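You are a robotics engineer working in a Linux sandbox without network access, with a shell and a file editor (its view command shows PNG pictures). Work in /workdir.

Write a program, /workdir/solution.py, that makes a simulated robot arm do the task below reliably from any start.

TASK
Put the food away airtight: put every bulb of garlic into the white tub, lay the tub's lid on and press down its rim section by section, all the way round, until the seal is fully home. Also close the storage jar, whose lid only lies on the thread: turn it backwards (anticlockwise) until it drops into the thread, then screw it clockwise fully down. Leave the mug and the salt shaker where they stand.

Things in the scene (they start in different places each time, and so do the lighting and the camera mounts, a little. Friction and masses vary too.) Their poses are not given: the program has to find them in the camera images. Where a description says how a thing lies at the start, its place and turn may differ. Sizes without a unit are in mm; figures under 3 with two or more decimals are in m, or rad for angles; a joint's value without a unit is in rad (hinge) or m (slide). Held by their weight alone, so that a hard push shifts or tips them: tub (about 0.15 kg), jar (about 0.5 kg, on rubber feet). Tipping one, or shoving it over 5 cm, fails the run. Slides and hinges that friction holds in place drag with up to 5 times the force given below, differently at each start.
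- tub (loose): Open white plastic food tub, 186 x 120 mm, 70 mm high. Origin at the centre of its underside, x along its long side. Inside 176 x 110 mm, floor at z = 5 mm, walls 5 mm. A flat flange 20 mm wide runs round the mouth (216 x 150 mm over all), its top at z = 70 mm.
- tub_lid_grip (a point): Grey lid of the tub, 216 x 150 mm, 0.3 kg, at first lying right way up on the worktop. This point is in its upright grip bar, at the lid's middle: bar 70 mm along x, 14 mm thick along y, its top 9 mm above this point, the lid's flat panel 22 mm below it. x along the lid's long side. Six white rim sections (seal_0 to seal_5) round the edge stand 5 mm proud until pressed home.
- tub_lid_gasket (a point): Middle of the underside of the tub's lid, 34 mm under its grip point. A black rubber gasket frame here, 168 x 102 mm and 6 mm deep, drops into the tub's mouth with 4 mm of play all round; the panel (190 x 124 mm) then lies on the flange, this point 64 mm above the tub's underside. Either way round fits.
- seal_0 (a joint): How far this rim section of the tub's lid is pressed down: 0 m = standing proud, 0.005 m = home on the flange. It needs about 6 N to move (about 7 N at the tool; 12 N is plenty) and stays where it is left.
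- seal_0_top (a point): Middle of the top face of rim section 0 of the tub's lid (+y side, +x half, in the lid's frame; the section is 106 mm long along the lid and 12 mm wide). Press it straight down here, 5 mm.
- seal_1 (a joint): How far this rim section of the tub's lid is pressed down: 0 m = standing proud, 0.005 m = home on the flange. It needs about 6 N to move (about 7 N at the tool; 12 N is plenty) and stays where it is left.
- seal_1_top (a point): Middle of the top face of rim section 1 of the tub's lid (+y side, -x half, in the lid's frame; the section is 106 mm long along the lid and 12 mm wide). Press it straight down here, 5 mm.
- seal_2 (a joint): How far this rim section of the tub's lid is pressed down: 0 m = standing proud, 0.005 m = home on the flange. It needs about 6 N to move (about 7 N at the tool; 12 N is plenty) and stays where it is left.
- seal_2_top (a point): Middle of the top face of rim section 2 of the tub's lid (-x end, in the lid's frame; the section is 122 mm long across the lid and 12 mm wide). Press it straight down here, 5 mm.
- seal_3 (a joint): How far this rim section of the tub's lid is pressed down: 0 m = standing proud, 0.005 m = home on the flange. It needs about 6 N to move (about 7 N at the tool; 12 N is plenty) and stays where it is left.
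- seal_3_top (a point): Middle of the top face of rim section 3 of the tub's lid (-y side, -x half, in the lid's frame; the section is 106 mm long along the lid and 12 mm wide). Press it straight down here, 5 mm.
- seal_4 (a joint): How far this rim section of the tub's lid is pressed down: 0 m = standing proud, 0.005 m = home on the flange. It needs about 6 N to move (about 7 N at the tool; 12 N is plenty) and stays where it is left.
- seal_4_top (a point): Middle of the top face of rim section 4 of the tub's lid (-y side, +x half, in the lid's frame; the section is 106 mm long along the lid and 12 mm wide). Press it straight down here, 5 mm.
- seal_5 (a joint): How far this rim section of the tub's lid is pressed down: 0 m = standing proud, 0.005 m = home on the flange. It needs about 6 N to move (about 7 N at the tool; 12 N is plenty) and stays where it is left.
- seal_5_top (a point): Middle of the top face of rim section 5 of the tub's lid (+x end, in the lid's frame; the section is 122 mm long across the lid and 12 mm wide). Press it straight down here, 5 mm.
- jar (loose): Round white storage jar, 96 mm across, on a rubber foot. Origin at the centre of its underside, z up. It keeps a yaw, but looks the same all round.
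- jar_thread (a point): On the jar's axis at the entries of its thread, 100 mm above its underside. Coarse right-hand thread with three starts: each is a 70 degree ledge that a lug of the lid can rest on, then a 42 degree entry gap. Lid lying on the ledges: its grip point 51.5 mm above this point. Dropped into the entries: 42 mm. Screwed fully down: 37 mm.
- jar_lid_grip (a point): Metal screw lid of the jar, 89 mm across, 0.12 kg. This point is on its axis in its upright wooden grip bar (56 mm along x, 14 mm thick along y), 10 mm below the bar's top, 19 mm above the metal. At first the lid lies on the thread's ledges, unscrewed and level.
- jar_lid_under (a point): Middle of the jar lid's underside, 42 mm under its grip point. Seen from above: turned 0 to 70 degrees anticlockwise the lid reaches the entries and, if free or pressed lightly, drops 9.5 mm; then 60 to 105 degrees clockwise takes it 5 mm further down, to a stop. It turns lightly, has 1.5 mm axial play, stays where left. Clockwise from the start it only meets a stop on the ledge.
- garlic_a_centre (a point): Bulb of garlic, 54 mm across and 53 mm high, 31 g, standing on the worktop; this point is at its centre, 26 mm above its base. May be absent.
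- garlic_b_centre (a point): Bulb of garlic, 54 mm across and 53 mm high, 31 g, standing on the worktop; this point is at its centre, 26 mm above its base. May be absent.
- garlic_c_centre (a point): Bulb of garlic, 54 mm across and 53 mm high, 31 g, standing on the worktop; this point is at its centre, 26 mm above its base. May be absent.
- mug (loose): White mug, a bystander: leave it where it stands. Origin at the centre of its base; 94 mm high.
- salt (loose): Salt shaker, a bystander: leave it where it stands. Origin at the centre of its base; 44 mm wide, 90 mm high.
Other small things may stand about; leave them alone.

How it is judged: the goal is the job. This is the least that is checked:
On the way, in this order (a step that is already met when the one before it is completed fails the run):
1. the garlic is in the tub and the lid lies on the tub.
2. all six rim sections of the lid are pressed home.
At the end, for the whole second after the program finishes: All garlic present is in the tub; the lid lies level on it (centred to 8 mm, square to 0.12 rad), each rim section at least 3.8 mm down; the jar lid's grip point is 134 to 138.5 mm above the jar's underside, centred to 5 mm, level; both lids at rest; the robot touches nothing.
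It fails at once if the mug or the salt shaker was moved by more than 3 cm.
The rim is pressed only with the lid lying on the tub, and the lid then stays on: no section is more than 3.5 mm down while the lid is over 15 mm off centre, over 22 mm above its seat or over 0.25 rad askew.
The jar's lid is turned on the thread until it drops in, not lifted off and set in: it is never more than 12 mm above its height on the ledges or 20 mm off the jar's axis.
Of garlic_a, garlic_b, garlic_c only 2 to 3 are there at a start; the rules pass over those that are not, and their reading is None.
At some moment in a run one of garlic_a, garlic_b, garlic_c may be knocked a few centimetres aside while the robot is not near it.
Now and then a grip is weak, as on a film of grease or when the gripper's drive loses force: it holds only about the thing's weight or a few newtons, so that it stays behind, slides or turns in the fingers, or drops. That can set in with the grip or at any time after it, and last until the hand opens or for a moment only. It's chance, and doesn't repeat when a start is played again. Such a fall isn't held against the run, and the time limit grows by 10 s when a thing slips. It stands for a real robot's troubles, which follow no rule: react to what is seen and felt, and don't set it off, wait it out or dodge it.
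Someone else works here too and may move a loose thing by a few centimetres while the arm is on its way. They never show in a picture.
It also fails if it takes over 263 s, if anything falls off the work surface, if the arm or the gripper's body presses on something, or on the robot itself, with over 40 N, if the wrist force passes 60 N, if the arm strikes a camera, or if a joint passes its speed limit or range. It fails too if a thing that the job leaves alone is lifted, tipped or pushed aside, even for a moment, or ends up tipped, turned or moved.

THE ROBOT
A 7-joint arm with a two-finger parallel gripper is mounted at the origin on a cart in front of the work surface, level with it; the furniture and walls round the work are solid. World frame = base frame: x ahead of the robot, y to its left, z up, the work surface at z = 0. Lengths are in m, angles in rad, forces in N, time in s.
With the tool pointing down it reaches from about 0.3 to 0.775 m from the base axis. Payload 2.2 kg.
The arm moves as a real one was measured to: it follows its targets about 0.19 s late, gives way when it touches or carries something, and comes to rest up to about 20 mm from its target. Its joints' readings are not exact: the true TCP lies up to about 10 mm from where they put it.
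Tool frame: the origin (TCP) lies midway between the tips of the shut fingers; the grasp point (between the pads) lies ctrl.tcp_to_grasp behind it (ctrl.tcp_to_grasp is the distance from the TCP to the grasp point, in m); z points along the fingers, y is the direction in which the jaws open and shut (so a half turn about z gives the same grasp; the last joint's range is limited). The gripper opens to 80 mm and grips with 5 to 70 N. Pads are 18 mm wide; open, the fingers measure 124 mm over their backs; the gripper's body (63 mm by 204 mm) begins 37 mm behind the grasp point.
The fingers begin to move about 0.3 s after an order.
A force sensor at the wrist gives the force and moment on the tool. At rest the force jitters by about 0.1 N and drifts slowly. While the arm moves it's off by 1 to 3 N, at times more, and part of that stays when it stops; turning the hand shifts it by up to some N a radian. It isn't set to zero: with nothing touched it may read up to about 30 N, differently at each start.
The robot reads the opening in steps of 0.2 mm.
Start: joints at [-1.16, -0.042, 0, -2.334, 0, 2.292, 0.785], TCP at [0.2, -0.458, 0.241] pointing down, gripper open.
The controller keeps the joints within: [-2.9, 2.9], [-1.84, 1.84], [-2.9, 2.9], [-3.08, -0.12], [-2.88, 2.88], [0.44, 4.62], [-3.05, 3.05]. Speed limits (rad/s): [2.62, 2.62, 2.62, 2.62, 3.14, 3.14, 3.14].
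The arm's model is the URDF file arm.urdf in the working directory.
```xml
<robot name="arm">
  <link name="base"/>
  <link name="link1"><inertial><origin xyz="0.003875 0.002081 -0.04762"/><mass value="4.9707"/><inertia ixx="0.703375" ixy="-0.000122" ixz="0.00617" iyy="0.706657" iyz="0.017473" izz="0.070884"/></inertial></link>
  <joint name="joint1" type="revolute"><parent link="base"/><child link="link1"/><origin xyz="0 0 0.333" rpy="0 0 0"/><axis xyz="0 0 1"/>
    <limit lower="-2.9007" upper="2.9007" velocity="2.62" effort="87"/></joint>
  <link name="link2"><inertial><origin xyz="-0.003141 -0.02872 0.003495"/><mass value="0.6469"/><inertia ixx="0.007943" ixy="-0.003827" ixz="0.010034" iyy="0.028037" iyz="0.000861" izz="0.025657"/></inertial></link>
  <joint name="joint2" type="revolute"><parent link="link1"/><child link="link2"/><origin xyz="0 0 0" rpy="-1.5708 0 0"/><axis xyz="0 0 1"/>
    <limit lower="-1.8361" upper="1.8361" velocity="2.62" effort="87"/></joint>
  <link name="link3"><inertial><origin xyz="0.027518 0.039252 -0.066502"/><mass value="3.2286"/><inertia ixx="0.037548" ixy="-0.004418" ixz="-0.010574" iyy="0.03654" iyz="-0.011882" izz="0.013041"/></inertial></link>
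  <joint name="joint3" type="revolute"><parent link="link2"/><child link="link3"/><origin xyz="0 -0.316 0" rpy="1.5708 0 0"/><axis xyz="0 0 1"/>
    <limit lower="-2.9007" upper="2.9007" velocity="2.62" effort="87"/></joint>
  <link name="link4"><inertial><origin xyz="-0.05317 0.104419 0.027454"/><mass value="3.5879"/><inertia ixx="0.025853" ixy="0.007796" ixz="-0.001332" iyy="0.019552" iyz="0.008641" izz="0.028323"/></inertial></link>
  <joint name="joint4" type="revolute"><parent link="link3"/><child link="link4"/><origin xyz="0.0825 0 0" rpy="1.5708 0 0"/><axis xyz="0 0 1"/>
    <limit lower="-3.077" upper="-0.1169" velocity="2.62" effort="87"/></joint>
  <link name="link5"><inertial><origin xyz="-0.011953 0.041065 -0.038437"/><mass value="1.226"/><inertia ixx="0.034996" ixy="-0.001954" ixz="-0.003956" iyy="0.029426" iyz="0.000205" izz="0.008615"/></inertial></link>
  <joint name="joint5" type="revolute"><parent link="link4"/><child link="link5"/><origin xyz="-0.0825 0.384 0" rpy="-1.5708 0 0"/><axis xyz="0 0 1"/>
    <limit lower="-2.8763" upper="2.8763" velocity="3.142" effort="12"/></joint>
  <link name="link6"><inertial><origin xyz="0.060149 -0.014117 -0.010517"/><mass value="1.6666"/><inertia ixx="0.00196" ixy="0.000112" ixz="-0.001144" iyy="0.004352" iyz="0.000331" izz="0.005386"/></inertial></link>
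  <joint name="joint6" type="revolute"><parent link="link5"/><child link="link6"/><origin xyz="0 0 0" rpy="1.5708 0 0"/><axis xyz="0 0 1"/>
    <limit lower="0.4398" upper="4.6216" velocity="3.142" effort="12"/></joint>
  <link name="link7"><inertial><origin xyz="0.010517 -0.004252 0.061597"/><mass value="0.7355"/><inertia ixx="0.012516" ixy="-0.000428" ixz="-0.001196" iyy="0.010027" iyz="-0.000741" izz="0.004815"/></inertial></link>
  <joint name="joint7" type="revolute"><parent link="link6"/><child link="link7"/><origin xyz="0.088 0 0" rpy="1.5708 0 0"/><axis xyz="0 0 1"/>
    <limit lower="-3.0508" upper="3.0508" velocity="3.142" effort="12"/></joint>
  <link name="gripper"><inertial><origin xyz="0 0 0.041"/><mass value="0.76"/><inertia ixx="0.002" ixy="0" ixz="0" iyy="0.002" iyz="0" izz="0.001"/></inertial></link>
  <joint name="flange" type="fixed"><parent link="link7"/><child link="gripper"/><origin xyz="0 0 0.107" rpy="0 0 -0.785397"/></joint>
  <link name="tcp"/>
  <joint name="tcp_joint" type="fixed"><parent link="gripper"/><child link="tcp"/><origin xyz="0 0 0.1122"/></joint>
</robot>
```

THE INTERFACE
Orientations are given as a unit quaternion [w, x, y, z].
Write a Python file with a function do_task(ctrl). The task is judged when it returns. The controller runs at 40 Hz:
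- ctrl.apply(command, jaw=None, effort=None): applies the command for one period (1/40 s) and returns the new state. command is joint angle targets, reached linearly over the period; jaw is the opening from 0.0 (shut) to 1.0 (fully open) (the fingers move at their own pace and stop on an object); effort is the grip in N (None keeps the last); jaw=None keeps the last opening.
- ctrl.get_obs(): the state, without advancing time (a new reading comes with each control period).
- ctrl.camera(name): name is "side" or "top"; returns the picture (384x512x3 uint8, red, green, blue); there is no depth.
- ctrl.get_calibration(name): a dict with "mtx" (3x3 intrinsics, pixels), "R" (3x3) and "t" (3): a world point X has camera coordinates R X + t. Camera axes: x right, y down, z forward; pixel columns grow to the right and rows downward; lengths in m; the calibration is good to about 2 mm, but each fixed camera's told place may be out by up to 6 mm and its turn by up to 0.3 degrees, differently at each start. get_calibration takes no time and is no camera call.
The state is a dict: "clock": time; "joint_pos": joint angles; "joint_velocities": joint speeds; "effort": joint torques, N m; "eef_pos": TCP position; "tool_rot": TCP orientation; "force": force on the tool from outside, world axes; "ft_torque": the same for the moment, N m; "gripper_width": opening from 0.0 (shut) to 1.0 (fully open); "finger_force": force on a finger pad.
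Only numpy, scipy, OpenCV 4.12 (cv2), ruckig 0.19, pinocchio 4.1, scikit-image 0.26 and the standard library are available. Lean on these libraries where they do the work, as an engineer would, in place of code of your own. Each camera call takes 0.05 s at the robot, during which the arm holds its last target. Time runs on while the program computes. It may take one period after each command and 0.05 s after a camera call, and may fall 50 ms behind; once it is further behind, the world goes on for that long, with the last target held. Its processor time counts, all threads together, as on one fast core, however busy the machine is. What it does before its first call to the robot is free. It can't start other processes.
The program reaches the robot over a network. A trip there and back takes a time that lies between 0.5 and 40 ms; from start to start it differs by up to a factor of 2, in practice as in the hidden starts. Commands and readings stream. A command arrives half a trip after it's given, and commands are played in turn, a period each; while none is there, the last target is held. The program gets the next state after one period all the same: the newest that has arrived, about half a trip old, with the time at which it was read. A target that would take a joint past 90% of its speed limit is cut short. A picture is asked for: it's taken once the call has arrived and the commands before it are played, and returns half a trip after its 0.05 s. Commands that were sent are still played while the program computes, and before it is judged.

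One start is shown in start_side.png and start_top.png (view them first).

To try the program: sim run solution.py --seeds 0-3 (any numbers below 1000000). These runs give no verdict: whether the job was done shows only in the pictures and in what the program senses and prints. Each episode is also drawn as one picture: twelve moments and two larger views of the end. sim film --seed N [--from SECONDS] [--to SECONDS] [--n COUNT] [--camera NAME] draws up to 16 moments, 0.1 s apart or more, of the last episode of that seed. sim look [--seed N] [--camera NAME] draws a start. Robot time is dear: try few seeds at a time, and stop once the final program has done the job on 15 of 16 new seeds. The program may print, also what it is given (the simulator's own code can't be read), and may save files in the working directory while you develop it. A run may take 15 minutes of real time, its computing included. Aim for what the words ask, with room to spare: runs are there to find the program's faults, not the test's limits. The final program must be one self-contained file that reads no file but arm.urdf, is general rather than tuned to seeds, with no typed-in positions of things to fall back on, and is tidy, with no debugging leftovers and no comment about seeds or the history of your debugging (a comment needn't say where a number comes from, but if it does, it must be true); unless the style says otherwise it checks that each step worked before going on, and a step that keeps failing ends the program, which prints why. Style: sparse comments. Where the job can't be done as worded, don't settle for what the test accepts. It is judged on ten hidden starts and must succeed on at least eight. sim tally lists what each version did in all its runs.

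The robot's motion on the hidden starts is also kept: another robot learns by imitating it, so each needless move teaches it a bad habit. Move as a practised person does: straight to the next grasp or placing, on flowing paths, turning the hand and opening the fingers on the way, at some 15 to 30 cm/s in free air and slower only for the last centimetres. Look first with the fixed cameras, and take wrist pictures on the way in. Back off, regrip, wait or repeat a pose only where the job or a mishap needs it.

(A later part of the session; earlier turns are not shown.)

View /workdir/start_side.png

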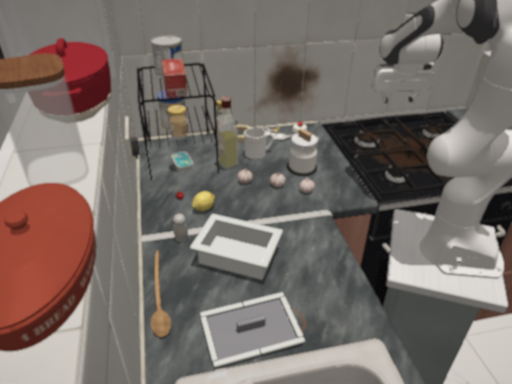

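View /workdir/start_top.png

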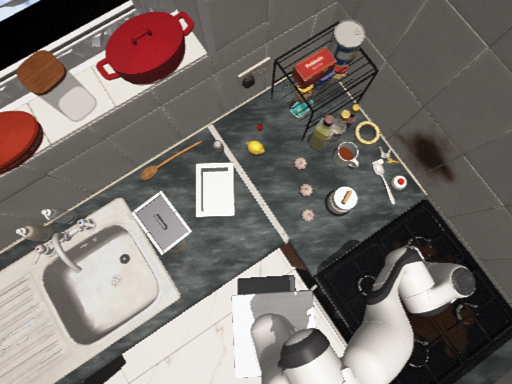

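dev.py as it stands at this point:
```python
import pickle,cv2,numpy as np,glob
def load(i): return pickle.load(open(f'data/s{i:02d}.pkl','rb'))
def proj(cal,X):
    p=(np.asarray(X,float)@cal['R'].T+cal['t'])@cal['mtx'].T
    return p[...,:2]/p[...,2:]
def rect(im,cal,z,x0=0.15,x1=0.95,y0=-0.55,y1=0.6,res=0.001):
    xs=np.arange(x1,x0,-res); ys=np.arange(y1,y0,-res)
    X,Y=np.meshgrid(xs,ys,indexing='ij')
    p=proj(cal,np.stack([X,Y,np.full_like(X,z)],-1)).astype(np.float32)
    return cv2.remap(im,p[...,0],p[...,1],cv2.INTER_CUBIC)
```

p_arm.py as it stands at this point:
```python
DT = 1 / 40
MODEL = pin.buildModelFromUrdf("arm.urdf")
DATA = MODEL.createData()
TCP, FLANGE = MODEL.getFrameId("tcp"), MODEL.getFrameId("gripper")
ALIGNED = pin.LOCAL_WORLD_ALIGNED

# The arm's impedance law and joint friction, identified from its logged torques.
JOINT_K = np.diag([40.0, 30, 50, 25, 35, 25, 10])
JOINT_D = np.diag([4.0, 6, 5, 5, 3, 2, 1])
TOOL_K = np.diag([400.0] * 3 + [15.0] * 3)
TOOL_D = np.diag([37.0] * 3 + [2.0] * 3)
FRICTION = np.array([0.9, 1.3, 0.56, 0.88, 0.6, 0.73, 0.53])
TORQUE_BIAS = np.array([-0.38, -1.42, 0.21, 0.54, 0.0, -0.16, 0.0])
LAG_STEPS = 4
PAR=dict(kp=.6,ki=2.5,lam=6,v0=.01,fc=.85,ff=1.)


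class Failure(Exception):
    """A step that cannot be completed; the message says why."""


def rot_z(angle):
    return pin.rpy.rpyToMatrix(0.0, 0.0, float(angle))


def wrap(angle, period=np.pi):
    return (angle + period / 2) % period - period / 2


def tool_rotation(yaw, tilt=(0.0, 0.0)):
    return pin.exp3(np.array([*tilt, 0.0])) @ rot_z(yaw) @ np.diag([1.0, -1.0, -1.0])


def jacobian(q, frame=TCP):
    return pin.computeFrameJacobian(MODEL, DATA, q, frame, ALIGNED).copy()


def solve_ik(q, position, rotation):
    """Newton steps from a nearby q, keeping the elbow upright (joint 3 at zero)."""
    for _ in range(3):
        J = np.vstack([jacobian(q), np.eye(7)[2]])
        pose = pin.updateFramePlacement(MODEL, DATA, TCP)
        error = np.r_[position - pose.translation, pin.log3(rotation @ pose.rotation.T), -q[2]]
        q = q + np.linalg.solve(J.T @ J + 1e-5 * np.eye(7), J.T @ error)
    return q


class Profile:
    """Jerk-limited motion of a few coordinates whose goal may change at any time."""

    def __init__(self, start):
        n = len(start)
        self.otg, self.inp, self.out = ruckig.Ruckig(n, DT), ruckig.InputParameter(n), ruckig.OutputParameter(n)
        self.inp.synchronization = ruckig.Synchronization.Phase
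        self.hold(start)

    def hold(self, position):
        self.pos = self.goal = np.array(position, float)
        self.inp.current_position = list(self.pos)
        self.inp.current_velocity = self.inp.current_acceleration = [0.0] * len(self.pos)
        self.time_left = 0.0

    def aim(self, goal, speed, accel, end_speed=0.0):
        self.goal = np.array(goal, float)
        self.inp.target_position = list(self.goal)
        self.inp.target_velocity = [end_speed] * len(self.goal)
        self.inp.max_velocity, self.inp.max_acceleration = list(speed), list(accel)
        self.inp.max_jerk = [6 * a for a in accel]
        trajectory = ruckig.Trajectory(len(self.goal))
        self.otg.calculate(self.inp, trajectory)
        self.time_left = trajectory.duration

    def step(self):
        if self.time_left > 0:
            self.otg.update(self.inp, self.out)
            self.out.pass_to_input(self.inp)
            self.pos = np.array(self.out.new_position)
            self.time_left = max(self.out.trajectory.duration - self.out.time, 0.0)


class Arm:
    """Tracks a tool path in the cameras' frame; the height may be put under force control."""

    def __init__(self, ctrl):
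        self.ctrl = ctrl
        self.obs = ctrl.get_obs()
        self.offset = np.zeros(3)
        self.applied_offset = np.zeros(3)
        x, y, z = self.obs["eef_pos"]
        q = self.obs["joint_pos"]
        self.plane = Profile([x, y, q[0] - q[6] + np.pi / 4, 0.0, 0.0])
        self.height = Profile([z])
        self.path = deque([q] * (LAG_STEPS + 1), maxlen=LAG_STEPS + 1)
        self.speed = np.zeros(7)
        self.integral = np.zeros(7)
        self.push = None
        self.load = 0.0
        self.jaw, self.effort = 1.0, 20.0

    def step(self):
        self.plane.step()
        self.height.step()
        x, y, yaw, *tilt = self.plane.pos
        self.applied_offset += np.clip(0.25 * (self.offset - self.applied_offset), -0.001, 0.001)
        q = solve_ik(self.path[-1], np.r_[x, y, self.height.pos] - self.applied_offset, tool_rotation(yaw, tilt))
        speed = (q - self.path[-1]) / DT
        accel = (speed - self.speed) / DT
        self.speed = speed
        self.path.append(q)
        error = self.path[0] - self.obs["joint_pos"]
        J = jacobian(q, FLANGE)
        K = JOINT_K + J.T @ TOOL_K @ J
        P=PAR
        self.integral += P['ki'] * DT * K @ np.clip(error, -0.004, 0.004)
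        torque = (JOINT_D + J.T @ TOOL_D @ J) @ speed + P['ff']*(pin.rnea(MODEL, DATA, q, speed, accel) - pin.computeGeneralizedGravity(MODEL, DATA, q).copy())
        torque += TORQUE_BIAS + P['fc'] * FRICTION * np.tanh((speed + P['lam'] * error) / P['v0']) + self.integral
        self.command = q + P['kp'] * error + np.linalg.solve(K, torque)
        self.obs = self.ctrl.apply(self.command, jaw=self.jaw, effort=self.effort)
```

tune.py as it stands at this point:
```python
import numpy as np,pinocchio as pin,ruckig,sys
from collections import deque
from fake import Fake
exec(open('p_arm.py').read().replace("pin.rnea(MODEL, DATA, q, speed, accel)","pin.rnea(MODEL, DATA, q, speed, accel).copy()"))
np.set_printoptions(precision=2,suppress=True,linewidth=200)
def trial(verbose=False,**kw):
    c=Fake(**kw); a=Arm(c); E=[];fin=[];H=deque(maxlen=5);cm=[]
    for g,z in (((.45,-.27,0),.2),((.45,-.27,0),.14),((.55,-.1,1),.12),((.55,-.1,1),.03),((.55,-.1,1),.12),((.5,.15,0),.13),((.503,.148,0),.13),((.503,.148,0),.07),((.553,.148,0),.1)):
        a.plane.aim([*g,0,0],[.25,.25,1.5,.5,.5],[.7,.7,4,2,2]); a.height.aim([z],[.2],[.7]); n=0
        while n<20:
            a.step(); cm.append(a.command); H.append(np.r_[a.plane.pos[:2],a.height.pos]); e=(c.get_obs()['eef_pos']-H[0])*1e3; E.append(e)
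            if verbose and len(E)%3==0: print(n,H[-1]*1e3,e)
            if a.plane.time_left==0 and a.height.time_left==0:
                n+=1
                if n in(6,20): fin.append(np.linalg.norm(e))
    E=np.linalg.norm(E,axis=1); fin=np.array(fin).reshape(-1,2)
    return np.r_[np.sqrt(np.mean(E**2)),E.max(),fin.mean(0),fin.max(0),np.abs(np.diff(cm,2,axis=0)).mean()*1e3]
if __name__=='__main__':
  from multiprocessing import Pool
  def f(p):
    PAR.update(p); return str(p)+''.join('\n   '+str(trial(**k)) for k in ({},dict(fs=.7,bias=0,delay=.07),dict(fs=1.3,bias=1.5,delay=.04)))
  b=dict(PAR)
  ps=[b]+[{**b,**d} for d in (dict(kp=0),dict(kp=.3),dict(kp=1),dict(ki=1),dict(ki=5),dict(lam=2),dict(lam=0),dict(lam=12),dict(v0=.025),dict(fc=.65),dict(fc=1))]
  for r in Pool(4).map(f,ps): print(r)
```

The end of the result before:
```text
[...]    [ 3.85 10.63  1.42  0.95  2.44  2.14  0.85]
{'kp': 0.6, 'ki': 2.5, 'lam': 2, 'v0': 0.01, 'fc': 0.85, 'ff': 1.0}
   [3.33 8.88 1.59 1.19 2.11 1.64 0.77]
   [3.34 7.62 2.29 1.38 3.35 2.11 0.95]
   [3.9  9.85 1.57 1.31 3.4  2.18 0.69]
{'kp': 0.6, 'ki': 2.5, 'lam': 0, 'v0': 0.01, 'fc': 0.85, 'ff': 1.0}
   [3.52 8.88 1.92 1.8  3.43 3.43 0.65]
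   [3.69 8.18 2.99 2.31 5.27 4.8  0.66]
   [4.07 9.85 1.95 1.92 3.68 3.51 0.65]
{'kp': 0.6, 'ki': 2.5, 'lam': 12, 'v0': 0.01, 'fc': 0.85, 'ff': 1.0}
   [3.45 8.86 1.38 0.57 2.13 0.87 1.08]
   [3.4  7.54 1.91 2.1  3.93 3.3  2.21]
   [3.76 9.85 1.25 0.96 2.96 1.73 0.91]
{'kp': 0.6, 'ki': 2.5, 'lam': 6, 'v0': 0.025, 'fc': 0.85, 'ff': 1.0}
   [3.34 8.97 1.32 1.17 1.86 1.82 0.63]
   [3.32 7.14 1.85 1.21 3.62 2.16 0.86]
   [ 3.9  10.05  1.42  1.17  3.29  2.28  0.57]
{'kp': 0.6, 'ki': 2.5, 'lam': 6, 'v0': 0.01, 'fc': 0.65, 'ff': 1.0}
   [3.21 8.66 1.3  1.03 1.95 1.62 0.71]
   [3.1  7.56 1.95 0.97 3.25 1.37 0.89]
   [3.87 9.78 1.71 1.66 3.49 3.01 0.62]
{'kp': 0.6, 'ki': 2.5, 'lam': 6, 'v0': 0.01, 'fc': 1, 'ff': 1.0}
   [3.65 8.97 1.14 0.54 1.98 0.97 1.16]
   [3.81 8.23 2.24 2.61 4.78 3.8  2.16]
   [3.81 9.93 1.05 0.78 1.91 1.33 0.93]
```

```bash
cd /workdir; sed -i 's/LAG_STEPS = 4/LAG_STEPS = 5/; s/PAR=dict(.*/PAR=dict(kp=.4,ki=1.5,lam=6,v0=.012,fc=.85,ff=1.)/' p_arm.py; sed -i 's/delay=.05,/delay=.074,/' fake.py; sed -i 's/delay=.07)/delay=.085)/; s/delay=.04)/delay=.06)/; s/dict(kp=.3),dict(kp=1),dict(ki=1),dict(ki=5)/dict(kp=.2),dict(kp=.6),dict(ki=.7),dict(ki=3)/; s/H=deque(maxlen=5)/H=deque(maxlen=5)/' tune.py;  OMP_NUM_THREADS=1 python tune.py; python -c "
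from tune import *
trial(True)" | head -90
```

```text
{'kp': 0.4, 'ki': 1.5, 'lam': 6, 'v0': 0.012, 'fc': 0.85, 'ff': 1.0}
   [2.15 5.74 1.33 0.93 2.09 1.28 0.79]
   [2.9  8.92 2.04 1.18 2.84 2.4  1.13]
   [2.08 5.82 1.66 1.43 3.35 2.63 0.66]
{'kp': 0, 'ki': 1.5, 'lam': 6, 'v0': 0.012, 'fc': 0.85, 'ff': 1.0}
   [2.41 6.18 1.68 1.34 2.3  1.96 0.72]
   [3.38 9.68 2.13 0.88 3.27 1.35 0.92]
   [2.62 6.94 2.29 2.12 3.98 3.68 0.62]
{'kp': 0.2, 'ki': 1.5, 'lam': 6, 'v0': 0.012, 'fc': 0.85, 'ff': 1.0}
   [2.21 5.94 1.48 1.01 2.18 1.68 0.76]
   [3.06 9.26 2.16 1.1  2.77 2.11 0.98]
   [2.31 6.31 1.93 1.75 3.51 2.97 0.65]
{'kp': 0.6, 'ki': 1.5, 'lam': 6, 'v0': 0.012, 'fc': 0.85, 'ff': 1.0}
   [2.14 5.46 1.38 0.82 1.83 1.25 0.84]
   [2.99 8.68 1.84 1.54 2.98 2.26 1.28]
   [1.9  5.47 1.42 1.19 3.1  2.27 0.67]
{'kp': 0.4, 'ki': 0.7, 'lam': 6, 'v0': 0.012, 'fc': 0.85, 'ff': 1.0}
   [2.02 5.19 1.11 0.9  1.85 1.1  0.75]
   [3.02 9.   1.7  1.2  2.32 2.42 1.07]
   [2.04 5.97 1.49 1.38 2.63 2.61 0.63]
{'kp': 0.4, 'ki': 3, 'lam': 6, 'v0': 0.012, 'fc': 0.85, 'ff': 1.0}
   [2.3  6.15 1.66 0.87 2.89 1.25 0.84]
   [3.1  8.81 2.44 1.33 3.19 1.89 1.2 ]
   [2.16 5.38 1.74 1.2  3.03 1.8  0.71]
{'kp': 0.4, 'ki': 1.5, 'lam': 2, 'v0': 0.012, 'fc': 0.85, 'ff': 1.0}
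   [2.3  6.22 1.63 1.25 2.68 1.76 0.69]
   [3.09 8.92 2.16 1.14 3.02 2.08 0.81]
   [2.23 5.77 1.83 1.72 3.33 3.04 0.63]
{'kp': 0.4, 'ki': 1.5, 'lam': 0, 'v0': 0.012, 'fc': 0.85, 'ff': 1.0}
   [2.51 6.84 1.86 1.85 3.25 3.25 0.61]
   [3.47 8.92 2.69 2.07 4.79 4.51 0.61]
   [2.45 5.81 2.13 2.04 3.4  3.3  0.61]
{'kp': 0.4, 'ki': 1.5, 'lam': 12, 'v0': 0.012, 'fc': 0.85, 'ff': 1.0}
   [2.09 5.35 1.27 0.78 1.8  1.04 0.92]
   [3.   8.92 1.76 1.26 3.06 1.82 1.61]
   [2.05 5.92 1.57 1.36 3.28 2.48 0.73]
{'kp': 0.4, 'ki': 1.5, 'lam': 6, 'v0': 0.025, 'fc': 0.85, 'ff': 1.0}
   [2.29 6.23 1.35 1.02 2.25 1.64 0.59]
   [2.95 8.97 2.05 1.22 2.85 2.77 0.74]
   [2.2  5.99 1.73 1.6  3.23 2.66 0.53]
{'kp': 0.4, 'ki': 1.5, 'lam': 6, 'v0': 0.012, 'fc': 0.65, 'ff': 1.0}
   [2.6  7.08 1.64 1.28 2.37 1.68 0.62]
   [3.14 9.83 1.91 0.85 2.71 1.46 0.7 ]
   [2.69 8.38 2.   1.8  4.3  4.25 0.52]
{'kp': 0.4, 'ki': 1.5, 'lam': 6, 'v0': 0.012, 'fc': 1, 'ff': 1.0}
   [1.91 4.6  1.38 0.64 1.95 0.98 1.03]
   [3.06 8.22 2.11 1.91 3.55 2.97 1.73]
   [1.72 4.16 1.24 1.02 2.36 1.63 0.81]
0 [ 199.98 -458.2   241.1 ] [-0.02  0.   -0.06]
0 [ 202.04 -456.64  239.03] [-0.1  -0.05 -0.02]
0 [ 207.52 -452.52  233.65] [-0.87 -0.41  0.86]
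0 [ 216.92 -445.44  225.56] [-1.91 -0.84  2.29]
0 [ 230.26 -435.4   216.52] [-2.56 -1.3   3.12]
0 [ 246.99 -422.81  208.29] [-2.66 -1.48  2.73]
0 [ 265.46 -408.91  202.65] [-2.41 -1.29  1.39]
0 [ 284.21 -394.8   200.37] [-1.8  -0.63 -0.39]
0 [ 302.96 -380.68  200.  ] [-1.08  0.15 -1.98]
0 [ 321.71 -366.57  200.  ] [-0.79  0.56 -2.23]
0 [ 340.46 -352.46  200.  ] [-1.07  0.66 -1.74]
0 [ 359.21 -338.34  200.  ] [-1.49  0.42 -0.68]
0 [ 377.96 -324.23  200.  ] [-1.86  0.15  0.27]
0 [ 396.62 -310.18  200.  ] [-2.03 -0.01  0.84]
0 [ 414.13 -297.    200.  ] [-1.99 -0.    0.92]
0 [ 428.73 -286.01  200.  ] [-1.55  0.33  0.58]
0 [ 439.46 -277.94  200.  ] [-0.6   0.99  0.02]
0 [ 446.24 -272.83  200.  ] [ 0.48  1.62 -0.57]
0 [ 449.3  -270.53  200.  ] [ 1.21  1.81 -1.01]
0 [ 449.99 -270.01  200.  ] [ 1.56  1.58 -1.19]
1 [ 450. -270.  200.] [ 1.29  0.95 -1.06]
4 [ 450. -270.  200.] [ 1.02  0.58 -1.06]
7 [ 450. -270.  200.] [ 0.87  0.32 -1.06]
10 [ 450. -270.  200.] [ 0.86  0.3  -1.04]
13 [ 450. -270.  200.] [ 0.87  0.29 -0.99]
16 [ 450. -270.  200.] [ 0.89  0.28 -0.89]
19 [ 450. -270.  200.] [ 0.91  0.26 -0.77]
0 [ 450.  -270.   199.7] [ 0.94  0.25 -0.66]
0 [ 450.   -270.    197.64] [ 0.95  0.24 -0.53]
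0 [ 450.   -270.    192.17] [0.69 0.4  0.45]
0 [ 450.  -270.   183.1] [-0.11  0.87  2.25]
0 [ 450.   -270.    171.97] [-0.5   1.11  3.84]
0 [ 450.   -270.    160.53] [-0.56  1.14  4.15]
0 [ 450.   -270.    150.57] [-0.5   1.1   3.12]
0 [ 450.   -270.    143.78] [-0.43  1.06  1.23]
0 [ 450.   -270.    140.71] [-0.29  0.98 -0.86]
0 [ 450.   -270.    140.01] [-0.08  0.85 -2.45]
1 [ 450. -270.  140.] [-0.07  0.82 -2.74]
4 [ 450. -270.  140.] [ 0.03  0.71 -2.26]
7 [ 450. -270.  140.] [ 0.28  0.48 -1.37]
10 [ 450. -270.  140.] [ 0.51  0.26 -0.52]
13 [ 450. -270.  140.] [ 0.66  0.14 -0.  ]
16 [ 450. -270.  140.] [0.68 0.12 0.06]
19 [ 450. -270.  140.] [0.68 0.12 0.06]
0 [ 450.3 -269.7  139.7] [0.68 0.12 0.06]
0 [ 452.36 -267.64  137.64] [0.59 0.04 0.15]
0 [ 457.66 -262.17  133.1 ] [-0.63 -0.81  0.95]
0 [ 465.42 -252.76  127.56] [-2.97 -1.66  1.96]
0 [ 473.93 -239.42  122.8 ] [-4.11 -2.36  2.36]
0 [ 482.47 -222.79  120.42] [-3.62 -2.54  1.79]
0 [ 491.   -204.52  120.  ] [-2.34 -2.21  0.41]
0 [ 499.53 -186.03  120.  ] [-1.25 -1.34 -0.82]
0 [ 508.06 -167.53  120.  ] [-0.63 -0.41 -0.97]
0 [ 516.59 -149.19  120.  ] [-0.33 -0.12 -0.49]
0 [ 525.12 -132.29  120.  ] [-0.53 -0.37  0.07]
0 [ 533.64 -118.53  120.  ] [-0.98 -0.58  0.57]
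0 [ 541.56 -108.69  120.  ] [-1.31 -0.35  0.93]
0 [ 547.22 -102.78  120.  ] [-1.29  0.16  1.06]
0 [ 549.59 -100.41  120.  ] [-0.61  0.61  0.89]
0 [ 550. -100.  120.] [0.47 0.88 0.45]
2 [ 550. -100.  120.] [ 1.03  0.6  -0.08]
5 [ 550. -100.  120.] [ 0.96  0.56 -0.29]
8 [ 550. -100.  120.] [ 0.96  0.56 -0.29]
11 [ 550. -100.  120.] [ 0.96  0.56 -0.29]
14 [ 550. -100.  120.] [ 0.96  0.56 -0.29]
17 [ 550. -100.  120.] [ 0.96  0.56 -0.29]
0 [ 550.   -100.    119.99] [ 0.96  0.56 -0.29]
0 [ 550.  -100.   119.3] [ 0.95  0.56 -0.3 ]
0 [ 550.   -100.    116.25] [ 0.81  0.59 -0.12]
0 [ 550.   -100.    109.47] [0.09 0.71 1.  ]
0 [ 550.   -100.     98.79] [-0.45  0.77  2.64]
0 [ 550.   -100.     85.16] [-0.53  0.71  3.88]
0 [ 550.   -100.     70.32] [-0.7   0.66  4.02]
0 [ 550.   -100.     56.03] [-1.23  0.69  2.89]
0 [ 550.   -100.     44.06] [-1.62  0.75  1.13]
0 [ 550.   -100.     35.82] [-1.63  0.75 -0.67]
0 [ 550.   -100.     31.47] [-1.21  0.68 -2.12]
0 [ 550.  -100.    30.1] [-0.58  0.56 -2.75]
0 [ 550. -100.   30.] [-0.02  0.46 -2.39]
3 [ 550. -100.   30.] [ 0.39  0.38 -1.54]
6 [ 550. -100.   30.] [ 0.88  0.26 -0.62]
9 [ 550. -100.   30.] [ 1.19  0.15 -0.02]
12 [ 550. -100.   30.] [1.23 0.09 0.09]
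15 [ 550. -100.   30.] [1.1  0.08 0.01]
18 [ 550. -100.   30.] [ 0.88  0.12 -0.12]
0 [ 550.   -100.     30.09] [ 0.71  0.15 -0.23]
0 [ 550.   -100.     31.37] [ 0.65  0.16 -0.28]
0 [ 550.   -100.     35.57] [ 0.73  0.15 -0.76]
0 [ 550.   -100.     43.67] [ 0.81  0.13 -1.88]
0 [ 550.  -100.    55.5] [ 0.81  0.13 -3.12]
```

```bash
cd /workdir; cat > col.py <<'E'
from dev import *
out={}
for n in ('top','side'):
  A=[];B=[]
  for i in (0,1,2,3,6,7,10,11,14,17):
    d=load(i); im=rect(d[n][0],d['cal_'+n],.025,.3,.85,-.5,.5,.003).astype(np.float32)
    im=cv2.GaussianBlur(im,(0,0),.8)
    L=np.log(im+12); g=L.mean(2); med=np.median(im.reshape(-1,3),0)
    strip=(im.mean(2)>1.5*med.mean())&(im.max(2)<250)
    w=np.median((L-g[...,None])[strip],0); print(n,i,med.round(),w.round(3),(np.log(med+12)-np.log(med+12).mean()).round(3))
    L=L-w
    a=L[...,0]-L[...,1]; b=L[...,1]-L[...,2]
    A.append(np.hstack([im[...,::-1],np.repeat(np.clip(128+a*800,0,255)[...,None],3,2),np.repeat(np.clip(128+b*800,0,255)[...,None],3,2)]))
  cv2.imwrite(f'{n}.png',np.hstack([np.vstack(A[:5]),np.vstack(A[5:])]))
E
python col.py
```

View /workdir/top.png

View /workdir/side.png

```text
top 0 [90. 91. 87.] [ 0.032  0.004 -0.037] [ 0.001  0.019 -0.021]
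top 1 [86. 86. 79.] [ 0.039  0.015 -0.06 ] [ 0.023  0.027 -0.05 ]
top 2 [84. 85. 80.] [ 0.037  0.005 -0.04 ] [ 0.015  0.02  -0.035]
top 3 [96. 97. 95.] [ 0.022 -0.002 -0.019] [-0.005  0.01  -0.005]
top 6 [93. 94. 93.] [ 0.001 -0.008  0.006] [-0.001  0.005 -0.004]
top 7 [92. 93. 90.] [ 0.    -0.002 -0.003] [-0.001  0.014 -0.013]
top 10 [94. 93. 89.] [ 0.046 -0.002 -0.043] [ 0.021  0.012 -0.033]
top 11 [79. 81. 78.] [ 0.034  0.005 -0.037] [-0.     0.015 -0.015]
top 14 [89. 90. 85.] [ 0.043  0.001 -0.046] [ 0.013  0.016 -0.029]
top 17 [89. 88. 80.] [ 0.029  0.018 -0.054] [ 0.038  0.024 -0.062]
side 0 [104. 105.  99.] [ 0.026  0.008 -0.034] [ 0.009  0.021 -0.03 ]
side 1 [106. 105.  96.] [ 0.044  0.016 -0.059] [ 0.029  0.024 -0.053]
side 2 [101. 102.  98.] [ 0.026  0.007 -0.032] [ 0.006  0.016 -0.022]
side 3 [106. 107. 100.] [ 0.029  0.008 -0.038] [ 0.014  0.02  -0.033]
side 6 [103. 103. 100.] [ 0.008 -0.004 -0.004] [ 0.006  0.013 -0.018]
side 7 [103. 104.  99.] [ 0.006  0.002 -0.008] [ 0.007  0.015 -0.022]
side 10 [113. 111. 101.] [ 0.05   0.004 -0.055] [ 0.038  0.021 -0.059]
side 11 [105. 104.  99.] [ 0.031  0.011 -0.041] [ 0.02   0.014 -0.034]
side 14 [104. 104.  97.] [ 0.044  0.006 -0.05 ] [ 0.022  0.022 -0.044]
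side 17 [103. 101.  92.] [ 0.062  0.012 -0.072] [ 0.042  0.022 -0.063]
[ WARN:0@0.233] global loadsave.cpp:1063 imwrite_ Unsupported depth image for selected encoder is fallbacked to CV_8U.
```

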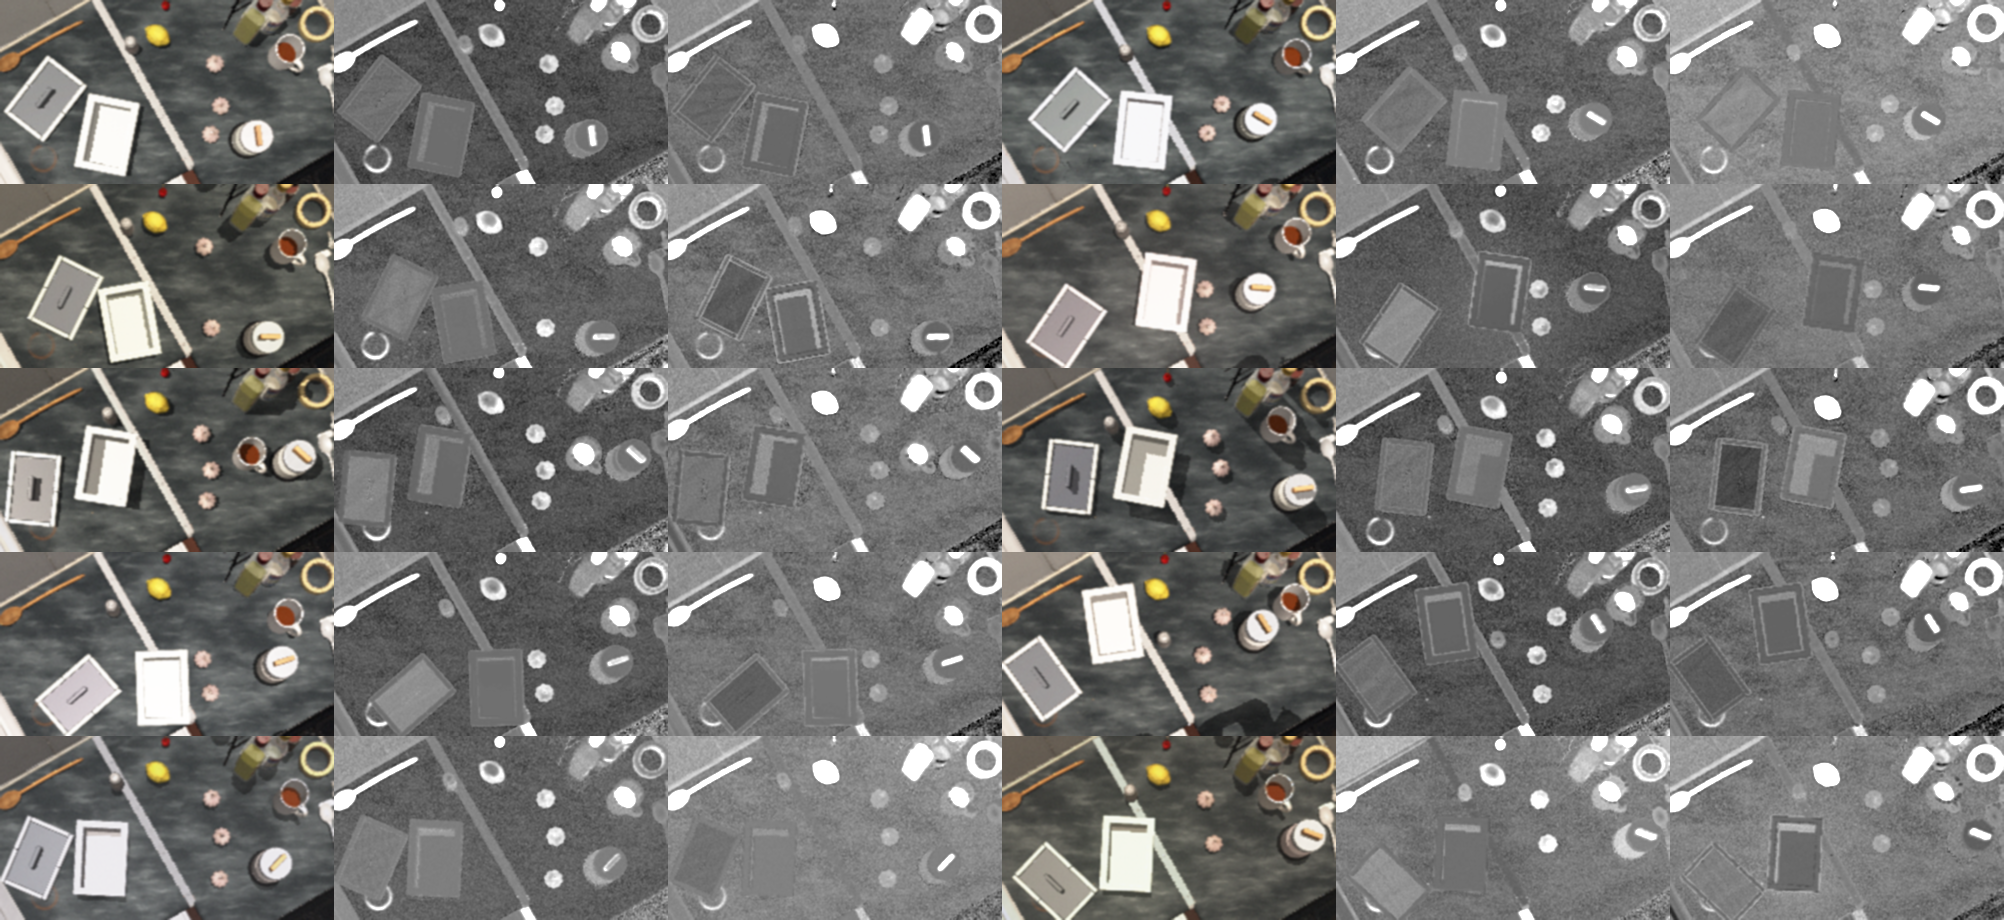

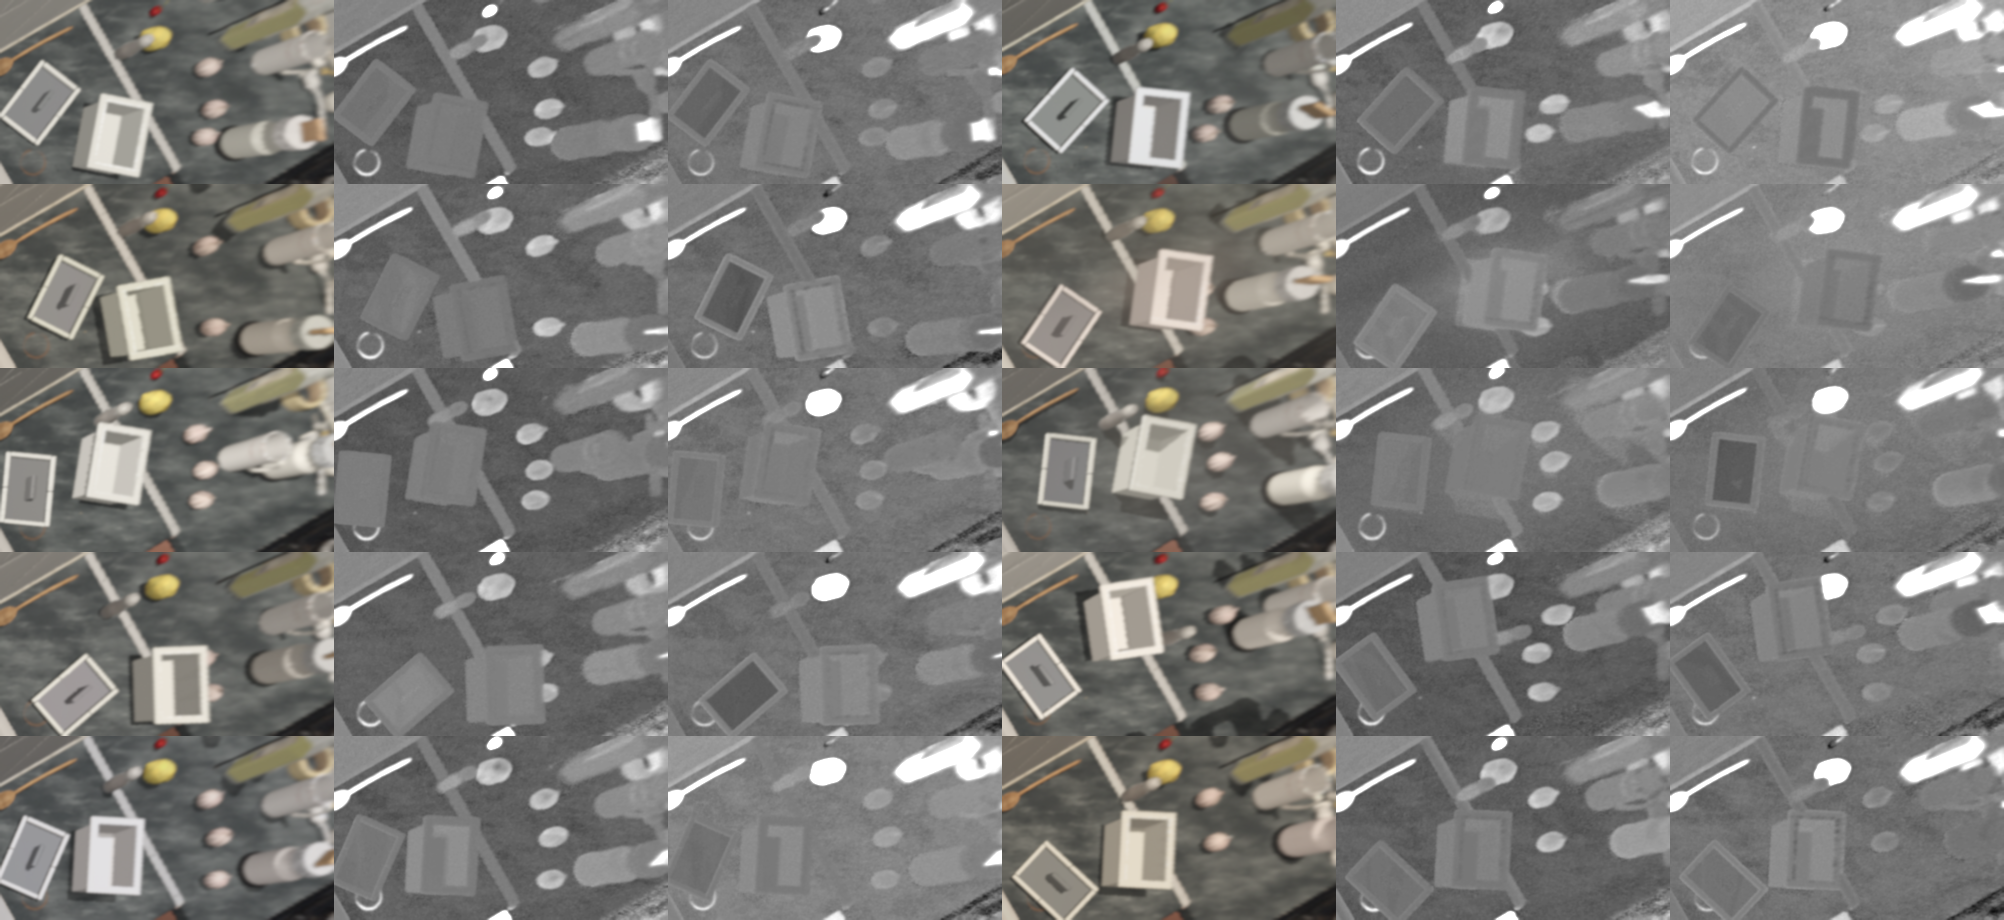

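```bash
cd /workdir; python - <<'E'
import pickle,numpy as np,cv2,pinocchio as pin
from dev import *
log,pics,cal=pickle.load(open('logs/ex1.pkl','rb'))
rows=[]
for n,k in(('side',1),('top',2)):
    r=[]
    for p in [pics[i] for i in (0,1,3,4)]:
        Rm=pin.Quaternion(*p[0]['tool_rot']).matrix()
        u=proj(cal[n],p[0]['eef_pos']-Rm[:,2]*.30); c=np.round(u).astype(int)
        im=cv2.resize(p[k][c[1]-24:c[1]+24,c[0]-24:c[0]+24,::-1],None,fx=9,fy=9,interpolation=cv2.INTER_NEAREST)
        cv2.circle(im,tuple(((u-c+24.5)*9).astype(int)),3,(0,0,255),-1); r.append(im)
    rows+= [np.hstack(r)]
    r=[]
    for i in (0,2,6,11):
        d=load(i);o=d['obs']
        u=proj(d['cal_'+n],o['eef_pos']+[0,0,.30]); c=np.round(u).astype(int)
        im=cv2.resize(np.pad(d[n][0],((30,30),(30,30),(0,0)))[c[1]+6:c[1]+54,c[0]+6:c[0]+54,::-1],None,fx=9,fy=9,interpolation=cv2.INTER_NEAREST)
        cv2.circle(im,tuple(((u-c+24.5)*9).astype(int)),3,(0,0,255),-1); r.append(im)
    rows+= [np.hstack(r)]
cv2.imwrite('a.png',np.vstack(rows))
E
```

View /workdir/a.png

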